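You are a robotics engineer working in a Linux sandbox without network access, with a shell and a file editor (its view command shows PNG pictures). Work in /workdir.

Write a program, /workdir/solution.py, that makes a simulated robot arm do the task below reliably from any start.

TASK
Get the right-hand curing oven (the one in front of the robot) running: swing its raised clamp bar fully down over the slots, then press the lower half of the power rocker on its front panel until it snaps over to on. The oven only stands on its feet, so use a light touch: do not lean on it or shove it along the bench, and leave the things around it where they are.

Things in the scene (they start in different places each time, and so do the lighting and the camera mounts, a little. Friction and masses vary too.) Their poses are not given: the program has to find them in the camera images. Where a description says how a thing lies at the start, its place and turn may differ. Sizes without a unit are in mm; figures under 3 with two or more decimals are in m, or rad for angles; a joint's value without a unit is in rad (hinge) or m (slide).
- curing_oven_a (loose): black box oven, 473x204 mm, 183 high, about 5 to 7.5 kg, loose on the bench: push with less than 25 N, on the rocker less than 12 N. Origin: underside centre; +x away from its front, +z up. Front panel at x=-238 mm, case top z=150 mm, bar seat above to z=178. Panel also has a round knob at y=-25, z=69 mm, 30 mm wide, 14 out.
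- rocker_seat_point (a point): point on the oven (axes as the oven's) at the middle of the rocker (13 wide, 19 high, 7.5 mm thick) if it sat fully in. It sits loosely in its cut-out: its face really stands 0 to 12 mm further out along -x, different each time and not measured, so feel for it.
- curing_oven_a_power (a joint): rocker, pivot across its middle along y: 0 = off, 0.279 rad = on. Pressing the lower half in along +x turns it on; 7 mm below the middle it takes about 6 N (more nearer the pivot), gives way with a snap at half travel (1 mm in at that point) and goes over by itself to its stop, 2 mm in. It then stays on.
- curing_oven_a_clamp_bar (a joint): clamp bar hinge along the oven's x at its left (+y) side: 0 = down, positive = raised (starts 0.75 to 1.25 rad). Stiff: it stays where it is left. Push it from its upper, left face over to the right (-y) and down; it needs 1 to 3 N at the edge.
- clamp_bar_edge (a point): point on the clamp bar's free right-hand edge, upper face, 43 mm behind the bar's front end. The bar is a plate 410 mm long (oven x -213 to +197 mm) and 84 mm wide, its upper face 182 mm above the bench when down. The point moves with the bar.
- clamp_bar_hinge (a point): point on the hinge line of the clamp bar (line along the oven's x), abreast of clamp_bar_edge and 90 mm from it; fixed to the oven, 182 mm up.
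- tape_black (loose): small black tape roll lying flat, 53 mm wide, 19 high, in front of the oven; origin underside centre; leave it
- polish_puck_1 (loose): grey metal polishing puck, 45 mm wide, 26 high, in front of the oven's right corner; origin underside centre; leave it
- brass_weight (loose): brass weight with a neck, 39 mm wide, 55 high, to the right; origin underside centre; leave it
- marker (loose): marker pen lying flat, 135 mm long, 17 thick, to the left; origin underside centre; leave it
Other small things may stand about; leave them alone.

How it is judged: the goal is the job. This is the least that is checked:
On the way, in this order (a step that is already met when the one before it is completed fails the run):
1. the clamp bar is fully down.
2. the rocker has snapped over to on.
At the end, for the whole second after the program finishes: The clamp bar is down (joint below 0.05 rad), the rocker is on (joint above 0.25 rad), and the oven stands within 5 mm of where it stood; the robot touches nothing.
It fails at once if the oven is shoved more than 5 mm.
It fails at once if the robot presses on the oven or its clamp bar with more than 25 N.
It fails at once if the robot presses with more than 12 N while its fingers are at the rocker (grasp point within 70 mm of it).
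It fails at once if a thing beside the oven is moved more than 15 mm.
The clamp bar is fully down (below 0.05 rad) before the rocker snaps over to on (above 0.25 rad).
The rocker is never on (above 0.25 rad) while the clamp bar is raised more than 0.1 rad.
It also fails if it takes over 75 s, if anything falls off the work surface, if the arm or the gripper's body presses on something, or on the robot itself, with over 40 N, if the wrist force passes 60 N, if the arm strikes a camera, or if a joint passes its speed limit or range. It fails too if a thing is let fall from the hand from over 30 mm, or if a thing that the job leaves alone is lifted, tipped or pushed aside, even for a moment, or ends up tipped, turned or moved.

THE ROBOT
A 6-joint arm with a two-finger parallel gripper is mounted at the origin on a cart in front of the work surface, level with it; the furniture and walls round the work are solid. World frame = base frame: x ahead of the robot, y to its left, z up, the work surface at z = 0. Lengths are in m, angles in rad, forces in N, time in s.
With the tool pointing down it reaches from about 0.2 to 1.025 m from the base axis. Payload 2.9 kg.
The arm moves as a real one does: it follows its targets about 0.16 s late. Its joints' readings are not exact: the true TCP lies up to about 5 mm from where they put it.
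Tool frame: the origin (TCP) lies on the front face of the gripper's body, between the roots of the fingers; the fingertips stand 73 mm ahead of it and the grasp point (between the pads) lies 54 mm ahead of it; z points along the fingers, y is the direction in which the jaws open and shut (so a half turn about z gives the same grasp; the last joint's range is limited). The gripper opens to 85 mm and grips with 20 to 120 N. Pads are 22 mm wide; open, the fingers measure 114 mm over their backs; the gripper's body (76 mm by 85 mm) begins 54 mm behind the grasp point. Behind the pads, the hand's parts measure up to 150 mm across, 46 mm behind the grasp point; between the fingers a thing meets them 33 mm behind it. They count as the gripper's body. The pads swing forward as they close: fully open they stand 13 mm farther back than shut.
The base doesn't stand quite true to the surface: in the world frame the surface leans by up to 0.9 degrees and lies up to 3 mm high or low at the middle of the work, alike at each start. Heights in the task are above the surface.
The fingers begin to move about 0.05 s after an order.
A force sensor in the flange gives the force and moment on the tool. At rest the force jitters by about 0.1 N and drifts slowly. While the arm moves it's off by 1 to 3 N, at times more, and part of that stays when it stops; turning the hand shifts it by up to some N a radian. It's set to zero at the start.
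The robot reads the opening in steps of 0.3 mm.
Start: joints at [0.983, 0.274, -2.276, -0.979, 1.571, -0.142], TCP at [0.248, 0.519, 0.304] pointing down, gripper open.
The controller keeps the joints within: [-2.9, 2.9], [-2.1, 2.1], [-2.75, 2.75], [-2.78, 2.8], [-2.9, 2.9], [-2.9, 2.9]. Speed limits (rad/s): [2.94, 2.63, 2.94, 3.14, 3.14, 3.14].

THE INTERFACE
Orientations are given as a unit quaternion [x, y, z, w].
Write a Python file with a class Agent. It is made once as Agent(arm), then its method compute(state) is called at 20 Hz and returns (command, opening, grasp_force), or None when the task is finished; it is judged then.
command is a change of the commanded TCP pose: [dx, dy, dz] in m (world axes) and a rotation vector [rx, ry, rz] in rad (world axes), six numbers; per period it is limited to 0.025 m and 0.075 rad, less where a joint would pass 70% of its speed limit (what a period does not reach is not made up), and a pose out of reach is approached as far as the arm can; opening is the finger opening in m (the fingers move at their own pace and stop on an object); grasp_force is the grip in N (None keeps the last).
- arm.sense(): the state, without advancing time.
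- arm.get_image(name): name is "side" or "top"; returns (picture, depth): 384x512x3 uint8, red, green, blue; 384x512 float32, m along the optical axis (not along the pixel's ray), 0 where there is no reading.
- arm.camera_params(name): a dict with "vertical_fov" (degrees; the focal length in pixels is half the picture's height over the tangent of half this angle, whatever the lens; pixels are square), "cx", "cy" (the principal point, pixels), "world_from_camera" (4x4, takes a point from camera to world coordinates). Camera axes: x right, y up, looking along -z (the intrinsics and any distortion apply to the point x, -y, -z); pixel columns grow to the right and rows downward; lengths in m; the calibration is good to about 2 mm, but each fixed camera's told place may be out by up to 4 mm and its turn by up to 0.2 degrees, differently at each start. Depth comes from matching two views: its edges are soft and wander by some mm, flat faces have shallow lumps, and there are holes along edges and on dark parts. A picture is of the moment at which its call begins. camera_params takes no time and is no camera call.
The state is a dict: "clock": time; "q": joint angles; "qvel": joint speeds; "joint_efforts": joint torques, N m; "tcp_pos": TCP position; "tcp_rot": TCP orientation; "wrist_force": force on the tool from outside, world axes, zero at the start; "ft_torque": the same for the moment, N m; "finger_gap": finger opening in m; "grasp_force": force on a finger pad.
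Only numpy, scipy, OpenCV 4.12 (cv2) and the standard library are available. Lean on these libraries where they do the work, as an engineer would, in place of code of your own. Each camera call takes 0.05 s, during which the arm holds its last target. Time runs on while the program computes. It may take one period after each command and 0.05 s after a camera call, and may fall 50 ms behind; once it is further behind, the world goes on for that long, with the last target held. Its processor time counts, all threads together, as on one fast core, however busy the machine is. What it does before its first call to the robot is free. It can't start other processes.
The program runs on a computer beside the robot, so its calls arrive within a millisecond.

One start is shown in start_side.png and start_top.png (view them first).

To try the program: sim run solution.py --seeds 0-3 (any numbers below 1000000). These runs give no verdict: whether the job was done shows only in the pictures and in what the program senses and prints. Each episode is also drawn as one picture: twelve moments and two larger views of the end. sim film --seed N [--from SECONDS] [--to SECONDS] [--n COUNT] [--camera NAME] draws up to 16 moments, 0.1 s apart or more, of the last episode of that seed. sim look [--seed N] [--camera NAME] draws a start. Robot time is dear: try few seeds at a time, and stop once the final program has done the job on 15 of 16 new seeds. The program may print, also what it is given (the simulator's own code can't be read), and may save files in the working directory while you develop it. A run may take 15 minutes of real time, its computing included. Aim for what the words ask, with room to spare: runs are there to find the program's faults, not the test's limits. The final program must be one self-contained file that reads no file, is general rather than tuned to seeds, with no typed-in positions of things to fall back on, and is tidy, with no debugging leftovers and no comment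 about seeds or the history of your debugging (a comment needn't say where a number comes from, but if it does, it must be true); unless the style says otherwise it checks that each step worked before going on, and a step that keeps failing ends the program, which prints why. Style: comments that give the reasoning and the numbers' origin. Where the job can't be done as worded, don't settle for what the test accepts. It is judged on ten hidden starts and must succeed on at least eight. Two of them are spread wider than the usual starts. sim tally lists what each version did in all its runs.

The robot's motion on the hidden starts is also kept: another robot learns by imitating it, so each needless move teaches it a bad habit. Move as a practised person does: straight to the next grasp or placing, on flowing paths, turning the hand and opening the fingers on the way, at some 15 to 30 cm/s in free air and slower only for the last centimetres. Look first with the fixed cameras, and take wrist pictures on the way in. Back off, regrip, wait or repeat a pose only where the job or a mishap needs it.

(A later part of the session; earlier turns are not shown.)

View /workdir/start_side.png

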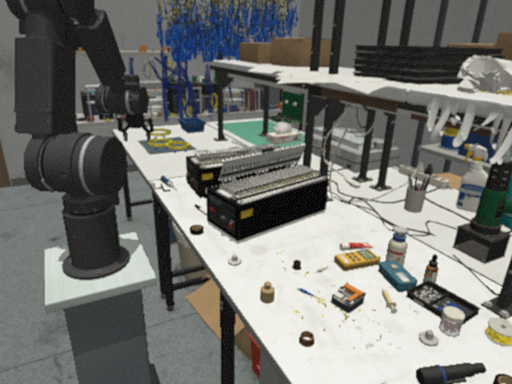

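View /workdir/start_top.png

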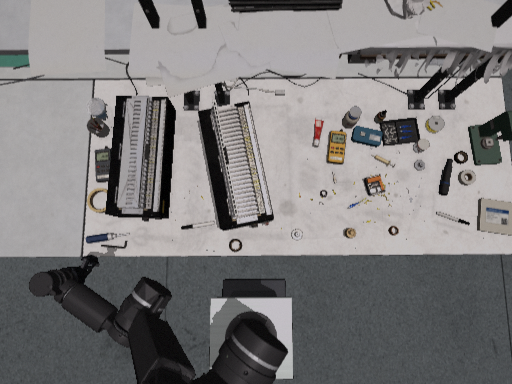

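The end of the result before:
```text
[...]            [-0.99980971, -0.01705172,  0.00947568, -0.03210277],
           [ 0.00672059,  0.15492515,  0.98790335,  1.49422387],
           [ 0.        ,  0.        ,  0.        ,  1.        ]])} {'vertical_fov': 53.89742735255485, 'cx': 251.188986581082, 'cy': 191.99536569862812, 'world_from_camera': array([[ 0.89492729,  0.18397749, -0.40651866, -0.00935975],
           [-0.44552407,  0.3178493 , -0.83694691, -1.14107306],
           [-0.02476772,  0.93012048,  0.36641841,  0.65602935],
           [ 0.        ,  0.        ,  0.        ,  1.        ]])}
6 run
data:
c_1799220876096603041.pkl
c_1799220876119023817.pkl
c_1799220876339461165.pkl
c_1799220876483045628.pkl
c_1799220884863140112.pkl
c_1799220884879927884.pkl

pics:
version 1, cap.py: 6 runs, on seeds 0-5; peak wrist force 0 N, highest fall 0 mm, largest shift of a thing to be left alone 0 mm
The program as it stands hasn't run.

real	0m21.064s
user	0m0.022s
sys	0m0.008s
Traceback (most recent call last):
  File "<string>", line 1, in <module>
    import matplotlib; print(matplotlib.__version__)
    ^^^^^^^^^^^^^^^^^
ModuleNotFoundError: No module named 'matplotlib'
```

```bash
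cd /workdir; cd data; mv c_1799220876119023817.pkl s0.pkl; mv c_1799220876483045628.pkl s1.pkl; mv c_1799220876339461165.pkl s2.pkl; mv c_1799220876096603041.pkl s3.pkl; mv c_1799220884863140112.pkl s4.pkl; mv c_1799220884879927884.pkl s5.pkl; cd ..
cat > v.py <<'E'
import pickle,cv2,numpy as np
A=[];B=[]
for i in range(6):
    d=pickle.load(open(f'data/s{i}.pkl','rb'))
    im=np.mean([x[0] for x in d['side']],0).astype(np.uint8)
    A.append(cv2.resize(im[125:265,170:350,::-1],None,fx=3.5,fy=3.5,interpolation=cv2.INTER_CUBIC))
    im=np.mean([x[0] for x in d['top']],0).astype(np.uint8)
    B.append(cv2.resize(im[70:270,140:320,::-1],None,fx=3.5,fy=3.5,interpolation=cv2.INTER_CUBIC))
cv2.imwrite('a.png',np.vstack([np.hstack(A[:3]),np.hstack(A[3:])]))
cv2.imwrite('b.png',np.vstack([np.hstack(B[:3]),np.hstack(B[3:])]))
E
python3 v.py; sim look --seed 0; sim look --seed 0 --camera foo; ls pics
```

View /workdir/a.png

View /workdir/b.png

```text
picture: /workdir/pics/look_1.png
look_1.png
refused: cameras: side, top
```

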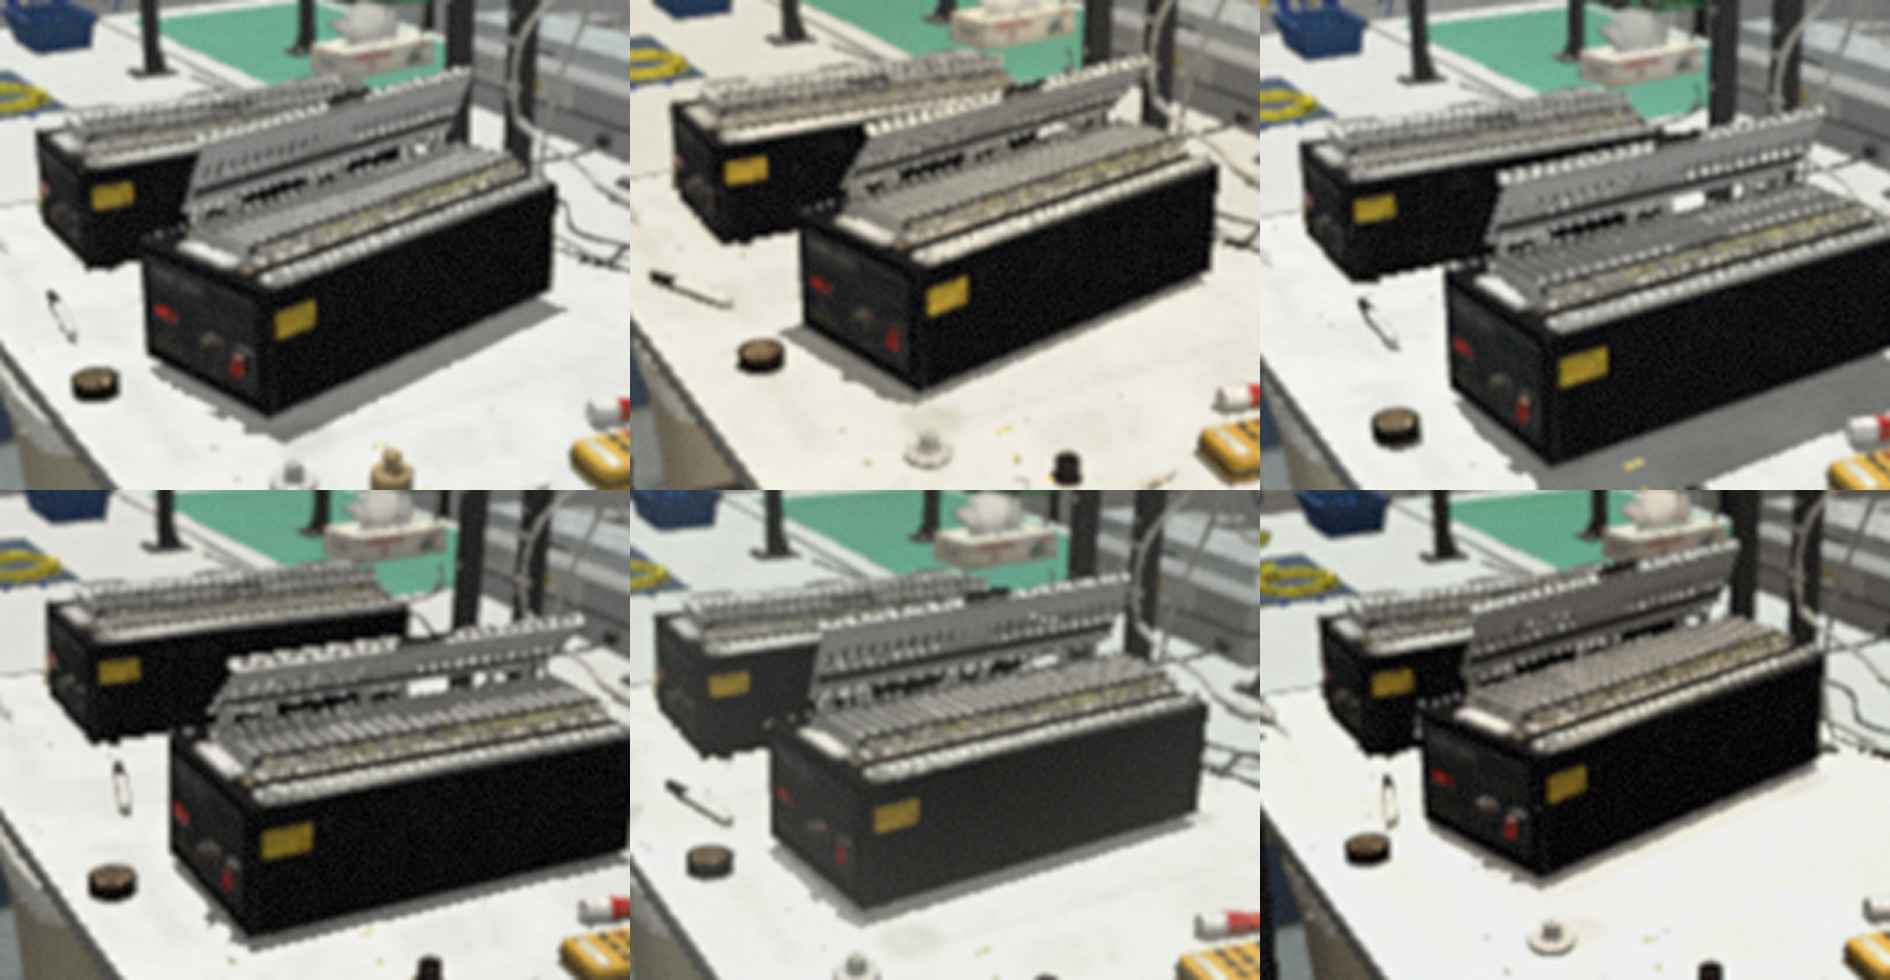

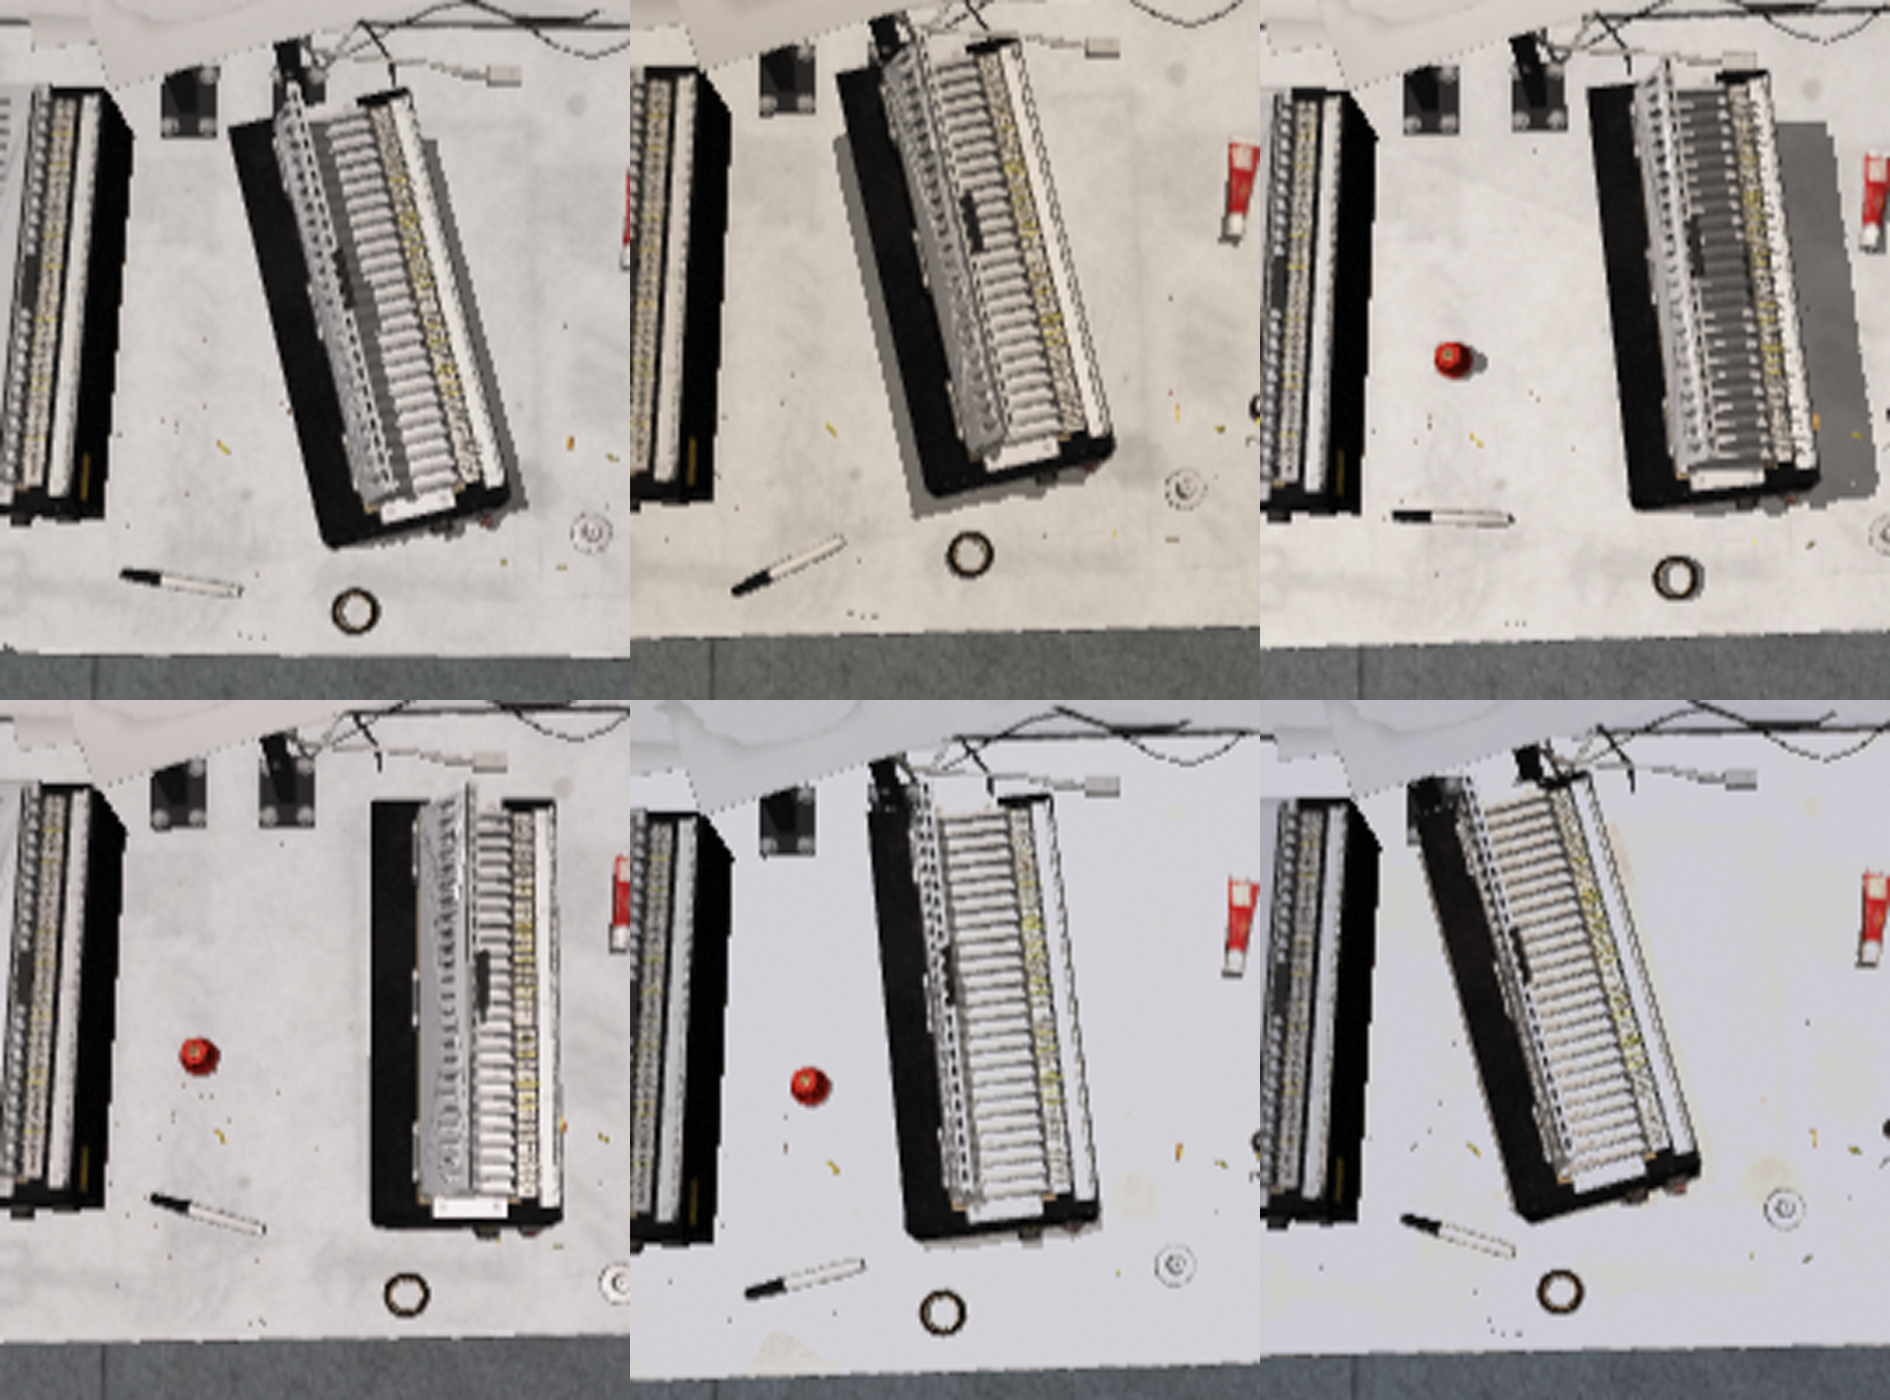

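```bash
cd /workdir; cat > lib.py <<'E'
import pickle,cv2,numpy as np
def load(i): return pickle.load(open(f'data/s{i}.pkl','rb'))
def cloud(dep,p):
    f=192/np.tan(np.radians(p['vertical_fov'])/2)
    v,u=np.mgrid[:384,:512]
    P=np.stack([(u-p['cx'])/f*dep,-(v-p['cy'])/f*dep,-dep],-1)
    T=p['world_from_camera']
    return P@T[:3,:3].T+T[:3,3]
E
cat > v.py <<'E'
from lib import *
A=[];B=[]
for i in range(3):
    d=load(i)
    for n,L,sl in (('side',A,np.s_[105:305,170:350]),('top',B,np.s_[70:270,140:320])):
        dep=d[n][0][1]; P=cloud(dep,d[n+'_p'])
        c=cv2.applyColorMap(np.clip((P[...,2]+.02)/.3*255,0,255).astype(np.uint8),cv2.COLORMAP_TURBO); c[dep==0]=0
        L.append(cv2.resize(c[sl],None,fx=3.5,fy=3.5,interpolation=cv2.INTER_NEAREST))
        d2=d[n][1][1]; m=(dep>0)&(d2>0)
        print(n,np.std((dep-d2)[sl][m[sl]]),np.median(np.abs(dep-d2)[sl][m[sl]]),np.std(d[n][0][0].astype(float)-d[n][1][0]), ((dep>0)!=(d2>0)).mean())
cv2.imwrite('a.png',np.vstack([np.hstack(A),np.hstack(B)]))
E
python3 v.py
```

View /workdir/a.png

View /workdir/pics/look_1.png

```text
side 0.011461772 0.004599154 3.85926064173716 0.08290608723958333
top 0.0066486504 0.0036159754 1.5545124605790739 0.050572713216145836
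side 0.012001927 0.0043777227 3.8230255261427275 0.08030192057291667
top 0.006503429 0.0036150217 1.5771825742276808 0.0479583740234375
side 0.011645003 0.0045478344 3.9395649370249246 0.08910115559895833
top 0.006910539 0.0038366318 1.553714748395352 0.05389404296875
```

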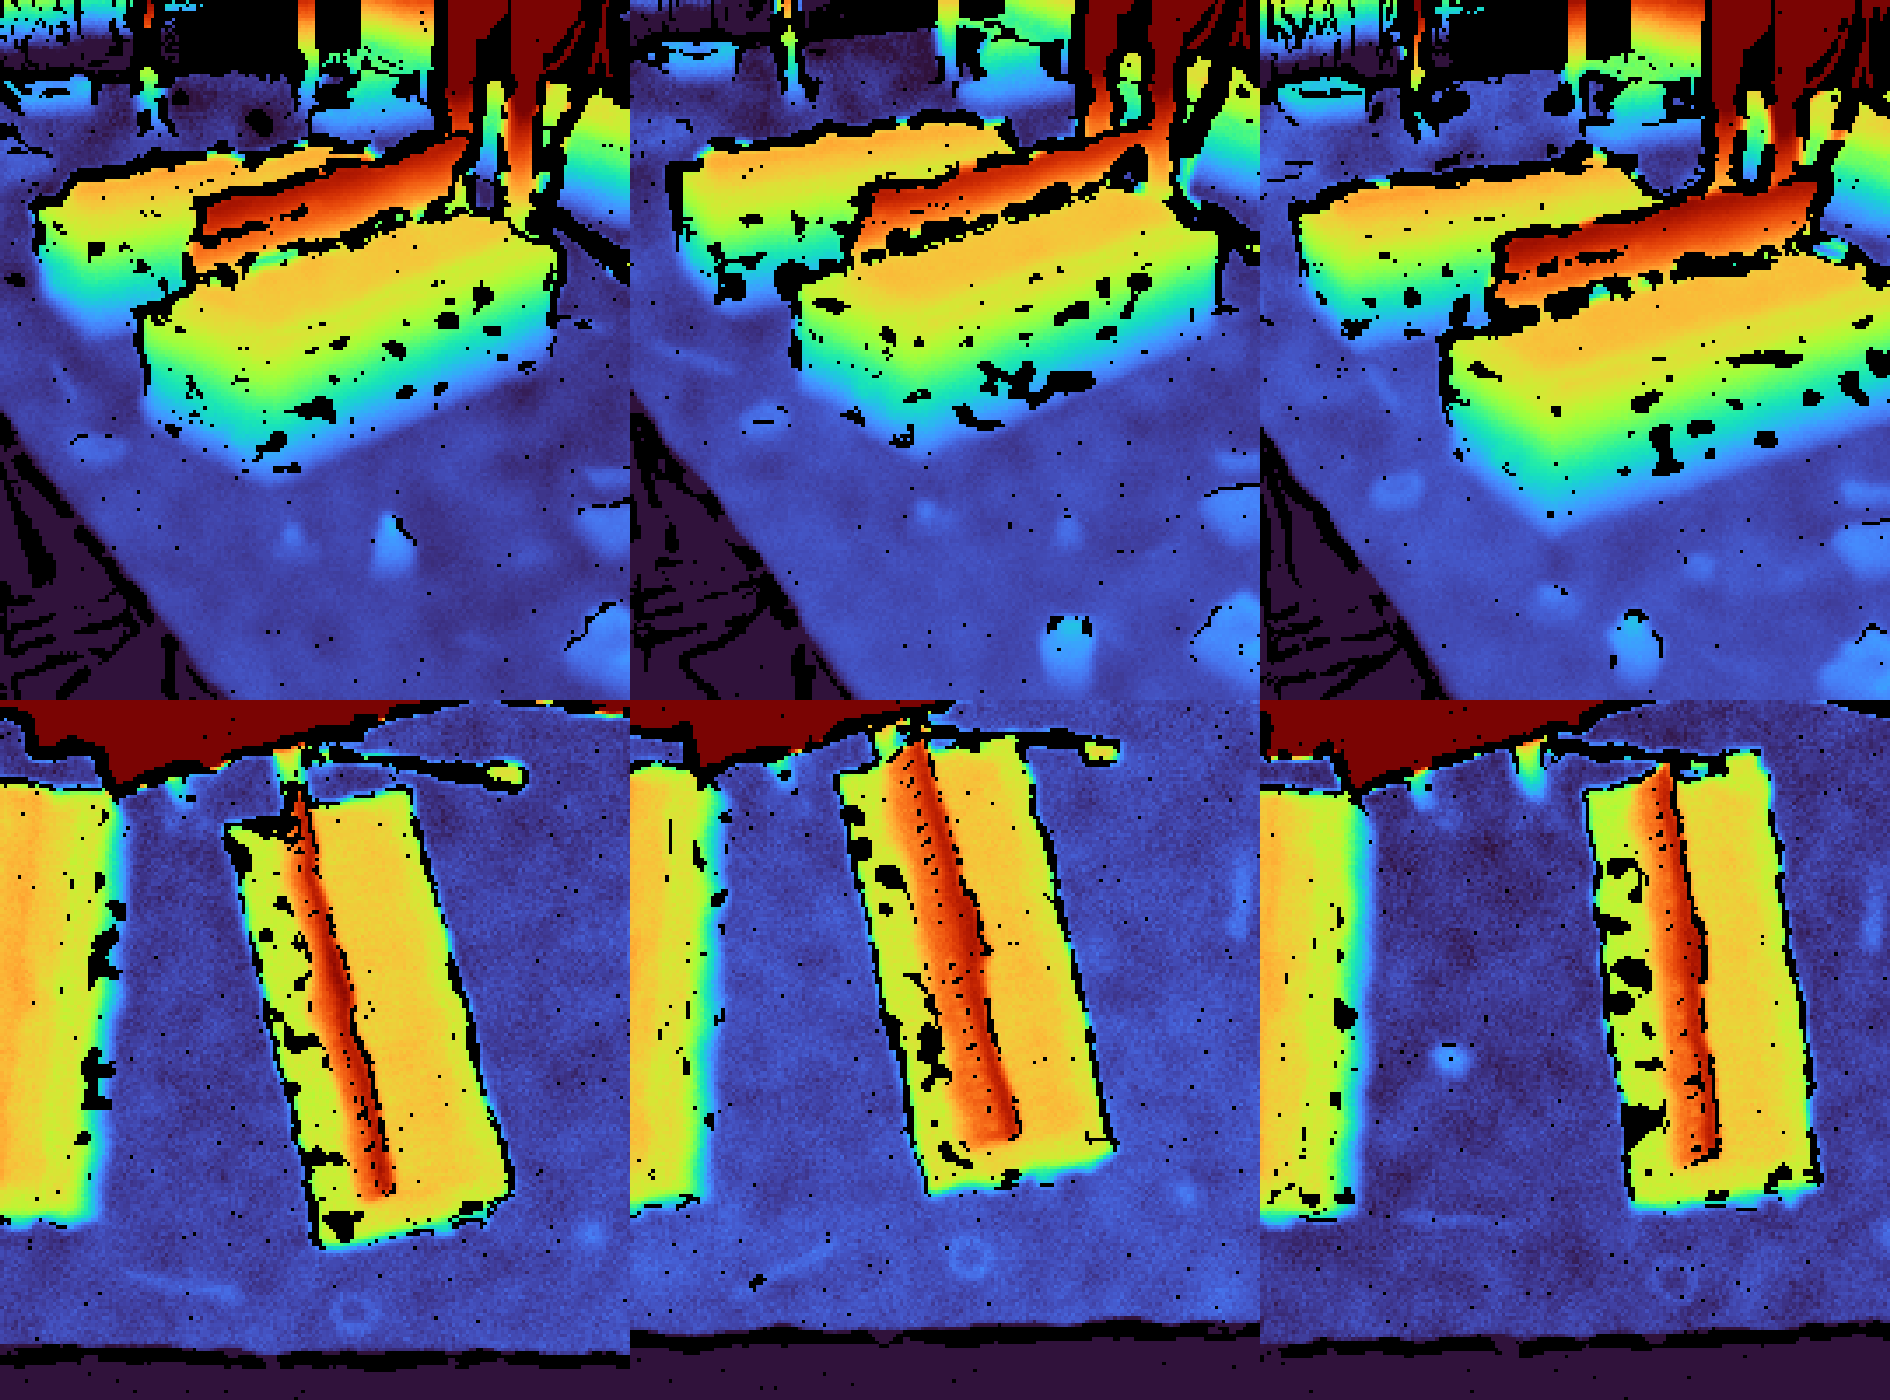

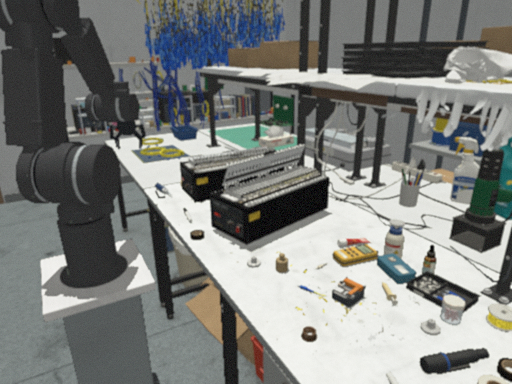

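```bash
cd /workdir; cat >> lib.py <<'E'
from scipy.optimize import least_squares
def meand(fr):
    D=np.array([x[1] for x in fr]); n=(D>0).sum(0)
    return np.where(n>0,D.sum(0)/np.maximum(n,1),0)
def meani(fr): return np.mean([x[0] for x in fr],0)
def plane(P):
    m=(np.abs(P[...,2])<.025)&(P[...,0]>.3)&(P[...,0]<.95)&(np.abs(P[...,1])<.5)
    Q=P[m];A=np.c_[Q[:,0]-.45,Q[:,1],np.ones(len(Q))];k=np.ones(len(Q),bool)
    for _ in range(5):
        c=np.linalg.lstsq(A[k],Q[k,2],rcond=None)[0];r=Q[:,2]-A@c;k=np.abs(r)<2*r[k].std()+.001
    return c
def proj(X,p):
    f=192/np.tan(np.radians(p['vertical_fov'])/2);T=p['world_from_camera']
    c=(X-T[:3,3])@T[:3,:3]
    return np.stack([p['cx']+f*c[...,0]/-c[...,2],p['cy']-f*c[...,1]/-c[...,2]],-1)
def coarse(P):
    m=((P[...,2]>.12)&(P[...,2]<.2)&(P[...,0]>.25)&(P[...,0]<.85)&(np.abs(P[...,1])<.24))
    Q=P[m][:,:2]
    r=cv2.minAreaRect(Q.astype(np.float32))
    return r
def Rz(a): return np.array([[np.cos(a),-np.sin(a),0],[np.sin(a),np.cos(a),0],[0,0,1]])
E
cat > v.py <<'E'
from lib import *
np.set_printoptions(precision=4,suppress=True)
rows=[]
for i in range(6):
    d=load(i)
    Pt=cloud(meand(d['top']),d['top_p']);Ps=cloud(meand(d['side']),d['side_p'])
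    print(i,plane(Pt),plane(Ps))
    m=((Pt[...,2]>.11)&(Pt[...,2]<.3)&(Pt[...,0]>.25)).astype(np.uint8)
    m=cv2.morphologyEx(m,cv2.MORPH_CLOSE,np.ones((3,3)));m=cv2.morphologyEx(m,cv2.MORPH_OPEN,np.ones((7,7)))
    n,L=cv2.connectedComponents(m); l=L[165,240]
    Q=Pt[(L==l)&(Pt[...,2]>.11)&(Pt[...,2]<.3)]
    (cx,cy),(w,h),a=cv2.minAreaRect(Q[:,:2].astype(np.float32)); 
    if w<h: a+=90;w,h=h,w
    a=np.radians((a+90)%180-90); print('  ',cx,cy,w,h,np.degrees(a))
    o=np.array([cx,cy,0]);R=Rz(a)
    ims=[]
    for ax in ((1,2),(0,1)):
      im=np.full((450,630 if ax==(1,2) else 1100,3),255,np.uint8)
      for P,col in ((Pt,(255,0,0)),(Ps,(0,0,255))):
        q=((P-o)@R).reshape(-1,3)
        if ax==(1,2):
            q=q[(np.abs(q[:,0])<.19)&(np.abs(q[:,1])<.2)&(q[:,2]<.28)&(q[:,2]>-.015)]
            u=315-q[:,1]*1500;v=425-q[:,2]*1500
        else:
            q=q[(np.abs(q[:,0])<.3)&(np.abs(q[:,1])<.14)&(q[:,2]<.14)&(q[:,2]>.03)]
            u=550+q[:,0]*1500;v=225-q[:,1]*1500
        im[v.astype(int),u.astype(int)]=col
      if ax==(1,2):
        cv2.rectangle(im,(315-153,425),(315+153,200),(0,160,0));cv2.line(im,(0,425-273),(630,425-273),(0,160,0))
      else: cv2.rectangle(im,(550-357,225-153),(550+353,225+153),(0,160,0))
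      ims.append(im)
    rows.append(np.hstack(ims))
cv2.imwrite('a.png',np.vstack(rows[:4]))
E
python3 v.py
```

View /workdir/a.png

```text
0 [-0.0093 -0.0055  0.0019] [-0.0094 -0.0023 -0.0006]
   0.6806716322898865 0.03103281557559967 0.47297900915145874 0.2035025656223297 13.639333724975586
1 [-0.0086 -0.0028  0.006 ] [-0.0063 -0.0052  0.0022]
   0.7112101316452026 0.03358148783445358 0.49155259132385254 0.20531310141086578 11.472723960876465
2 [-0.0059 -0.0049 -0.0024] [-0.0028 -0.0002  0.0044]
   0.4887106418609619 -0.028148531913757324 2.013298273086548 1.2225351333618164 89.64970397949219
3 [-0.0093 -0.0081 -0.003 ] [-0.0047 -0.0072 -0.0006]
   0.4717307686805725 -0.0623357892036438 1.9588115215301514 1.2273145914077759 -88.87548983097076
4 [-0.0114 -0.0052 -0.0031] [-0.0068 -0.0003  0.0024]
   0.6894198656082153 0.019840694963932037 0.47160518169403076 0.2023630291223526 4.674110412597656
5 [-0.0096 -0.0042 -0.001 ] [-0.0057 -0.0044  0.0081]
   0.7032339572906494 0.09296116232872009 0.4741458296775818 0.2029649019241333 14.79387378692627
```

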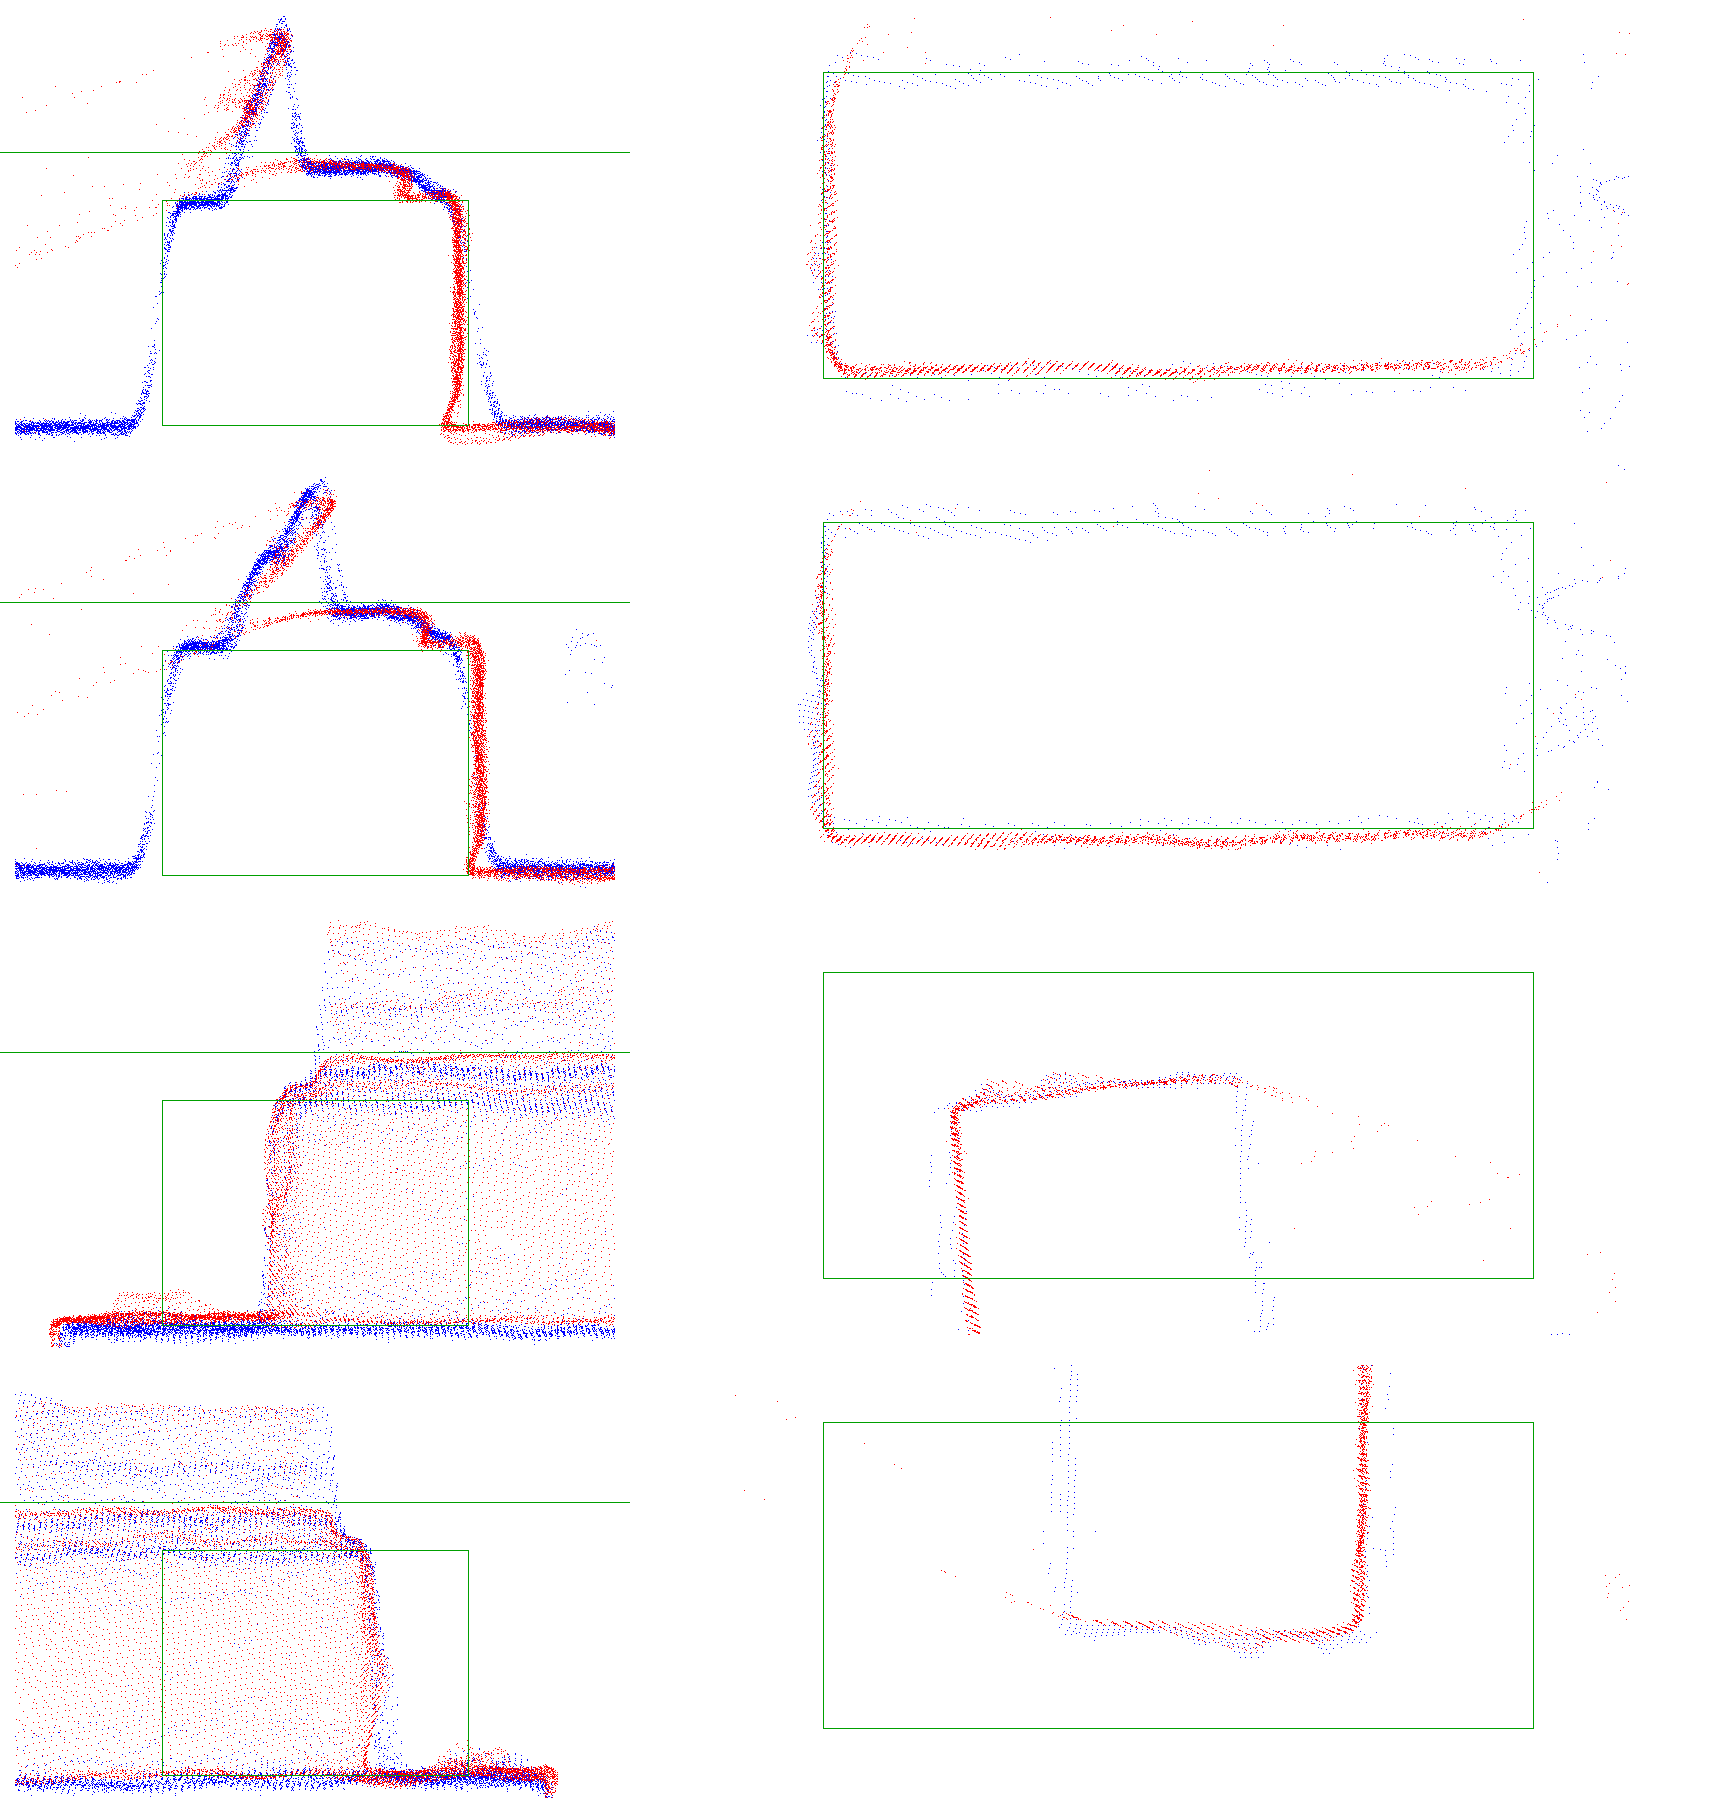

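```bash
cd /workdir; cat >> lib.py <<'E'
def frame(c,x,y,a):
    n=np.array([-c[0],-c[1],1]);n/=np.linalg.norm(n)
    ex=np.array([np.cos(a),np.sin(a),0]);ex-=n*(ex@n);ex/=np.linalg.norm(ex)
    return np.array([x,y,c@[x-.45,y,1]]),np.c_[ex,np.cross(n,ex),n]
def coarse(Pt,dep):
    ok=(dep>0)&(Pt[...,2]>.11)&(Pt[...,2]<.3)&(Pt[...,0]>.25)
    m=cv2.morphologyEx(ok.astype(np.uint8),cv2.MORPH_CLOSE,np.ones((5,5)));m=cv2.morphologyEx(m,cv2.MORPH_OPEN,np.ones((11,11)))
    n,L=cv2.connectedComponents(m);out=[]
    for l in range(1,n):
        Q=Pt[(L==l)&ok]
        if len(Q)<2000: continue
        (cx,cy),(w,h),a=cv2.minAreaRect(Q[:,:2].astype(np.float32)); 
        if w<h: a+=90;w,h=h,w
        out.append((cx,cy,np.radians((a+90)%180-90),w,h))
    return min(out,key=lambda r:r[1])
def sample(im,uv):
    return cv2.remap(im.astype(np.float32),uv[...,0].astype(np.float32),uv[...,1].astype(np.float32),cv2.INTER_LINEAR)
E
cat > v.py <<'E'
from lib import *
np.set_printoptions(precision=4,suppress=True)
rows=[]
for i in range(6):
    d=load(i)
    dep=meand(d['top']);Pt=cloud(dep,d['top_p']);c=plane(Pt)
    r=coarse(Pt,dep);print(np.array(r));o,R=frame(c,*r[:3])
    X,Y=np.meshgrid(np.arange(-.27,.27,.0008),np.arange(.125,-.125,-.0008))
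    a=sample(meani(d['top']),proj(np.stack([X,Y,X*0+.15],-1)@R.T+o,d['top_p']))
    Y,Z=np.meshgrid(np.arange(.125,-.125,-.0006),np.linspace(.175,-.012,a.shape[0]))
    b=sample(meani(d['side']),proj(np.stack([Y*0-.238,Y,Z],-1)@R.T+o,d['side_p']))
    X,Z=np.meshgrid(np.arange(-.27,.27,.0008),np.linspace(.22,-.03,a.shape[0]))
    e=sample(meani(d['side']),proj(np.stack([X,X*0-.102,Z],-1)@R.T+o,d['side_p']))
    rows.append(np.hstack([a,b,e]))
im=np.vstack(rows)[...,::-1]
cv2.imwrite('a.png',255*(im/255)**.6)
E
python3 v.py
```

View /workdir/a.png

```text
[0.6807 0.031  0.2381 0.473  0.2035]
[0.7223 0.0358 0.2002 0.5142 0.2053]
[ 0.7028 -0.066   0.0856  0.488   0.204 ]
[ 0.6662 -0.0879 -0.0054  0.4682  0.2015]
[0.6895 0.019  0.0806 0.4716 0.204 ]
[0.7032 0.093  0.2582 0.4741 0.203 ]
[ WARN:0@0.799] global loadsave.cpp:1063 imwrite_ Unsupported depth image for selected encoder is fallbacked to CV_8U.
```

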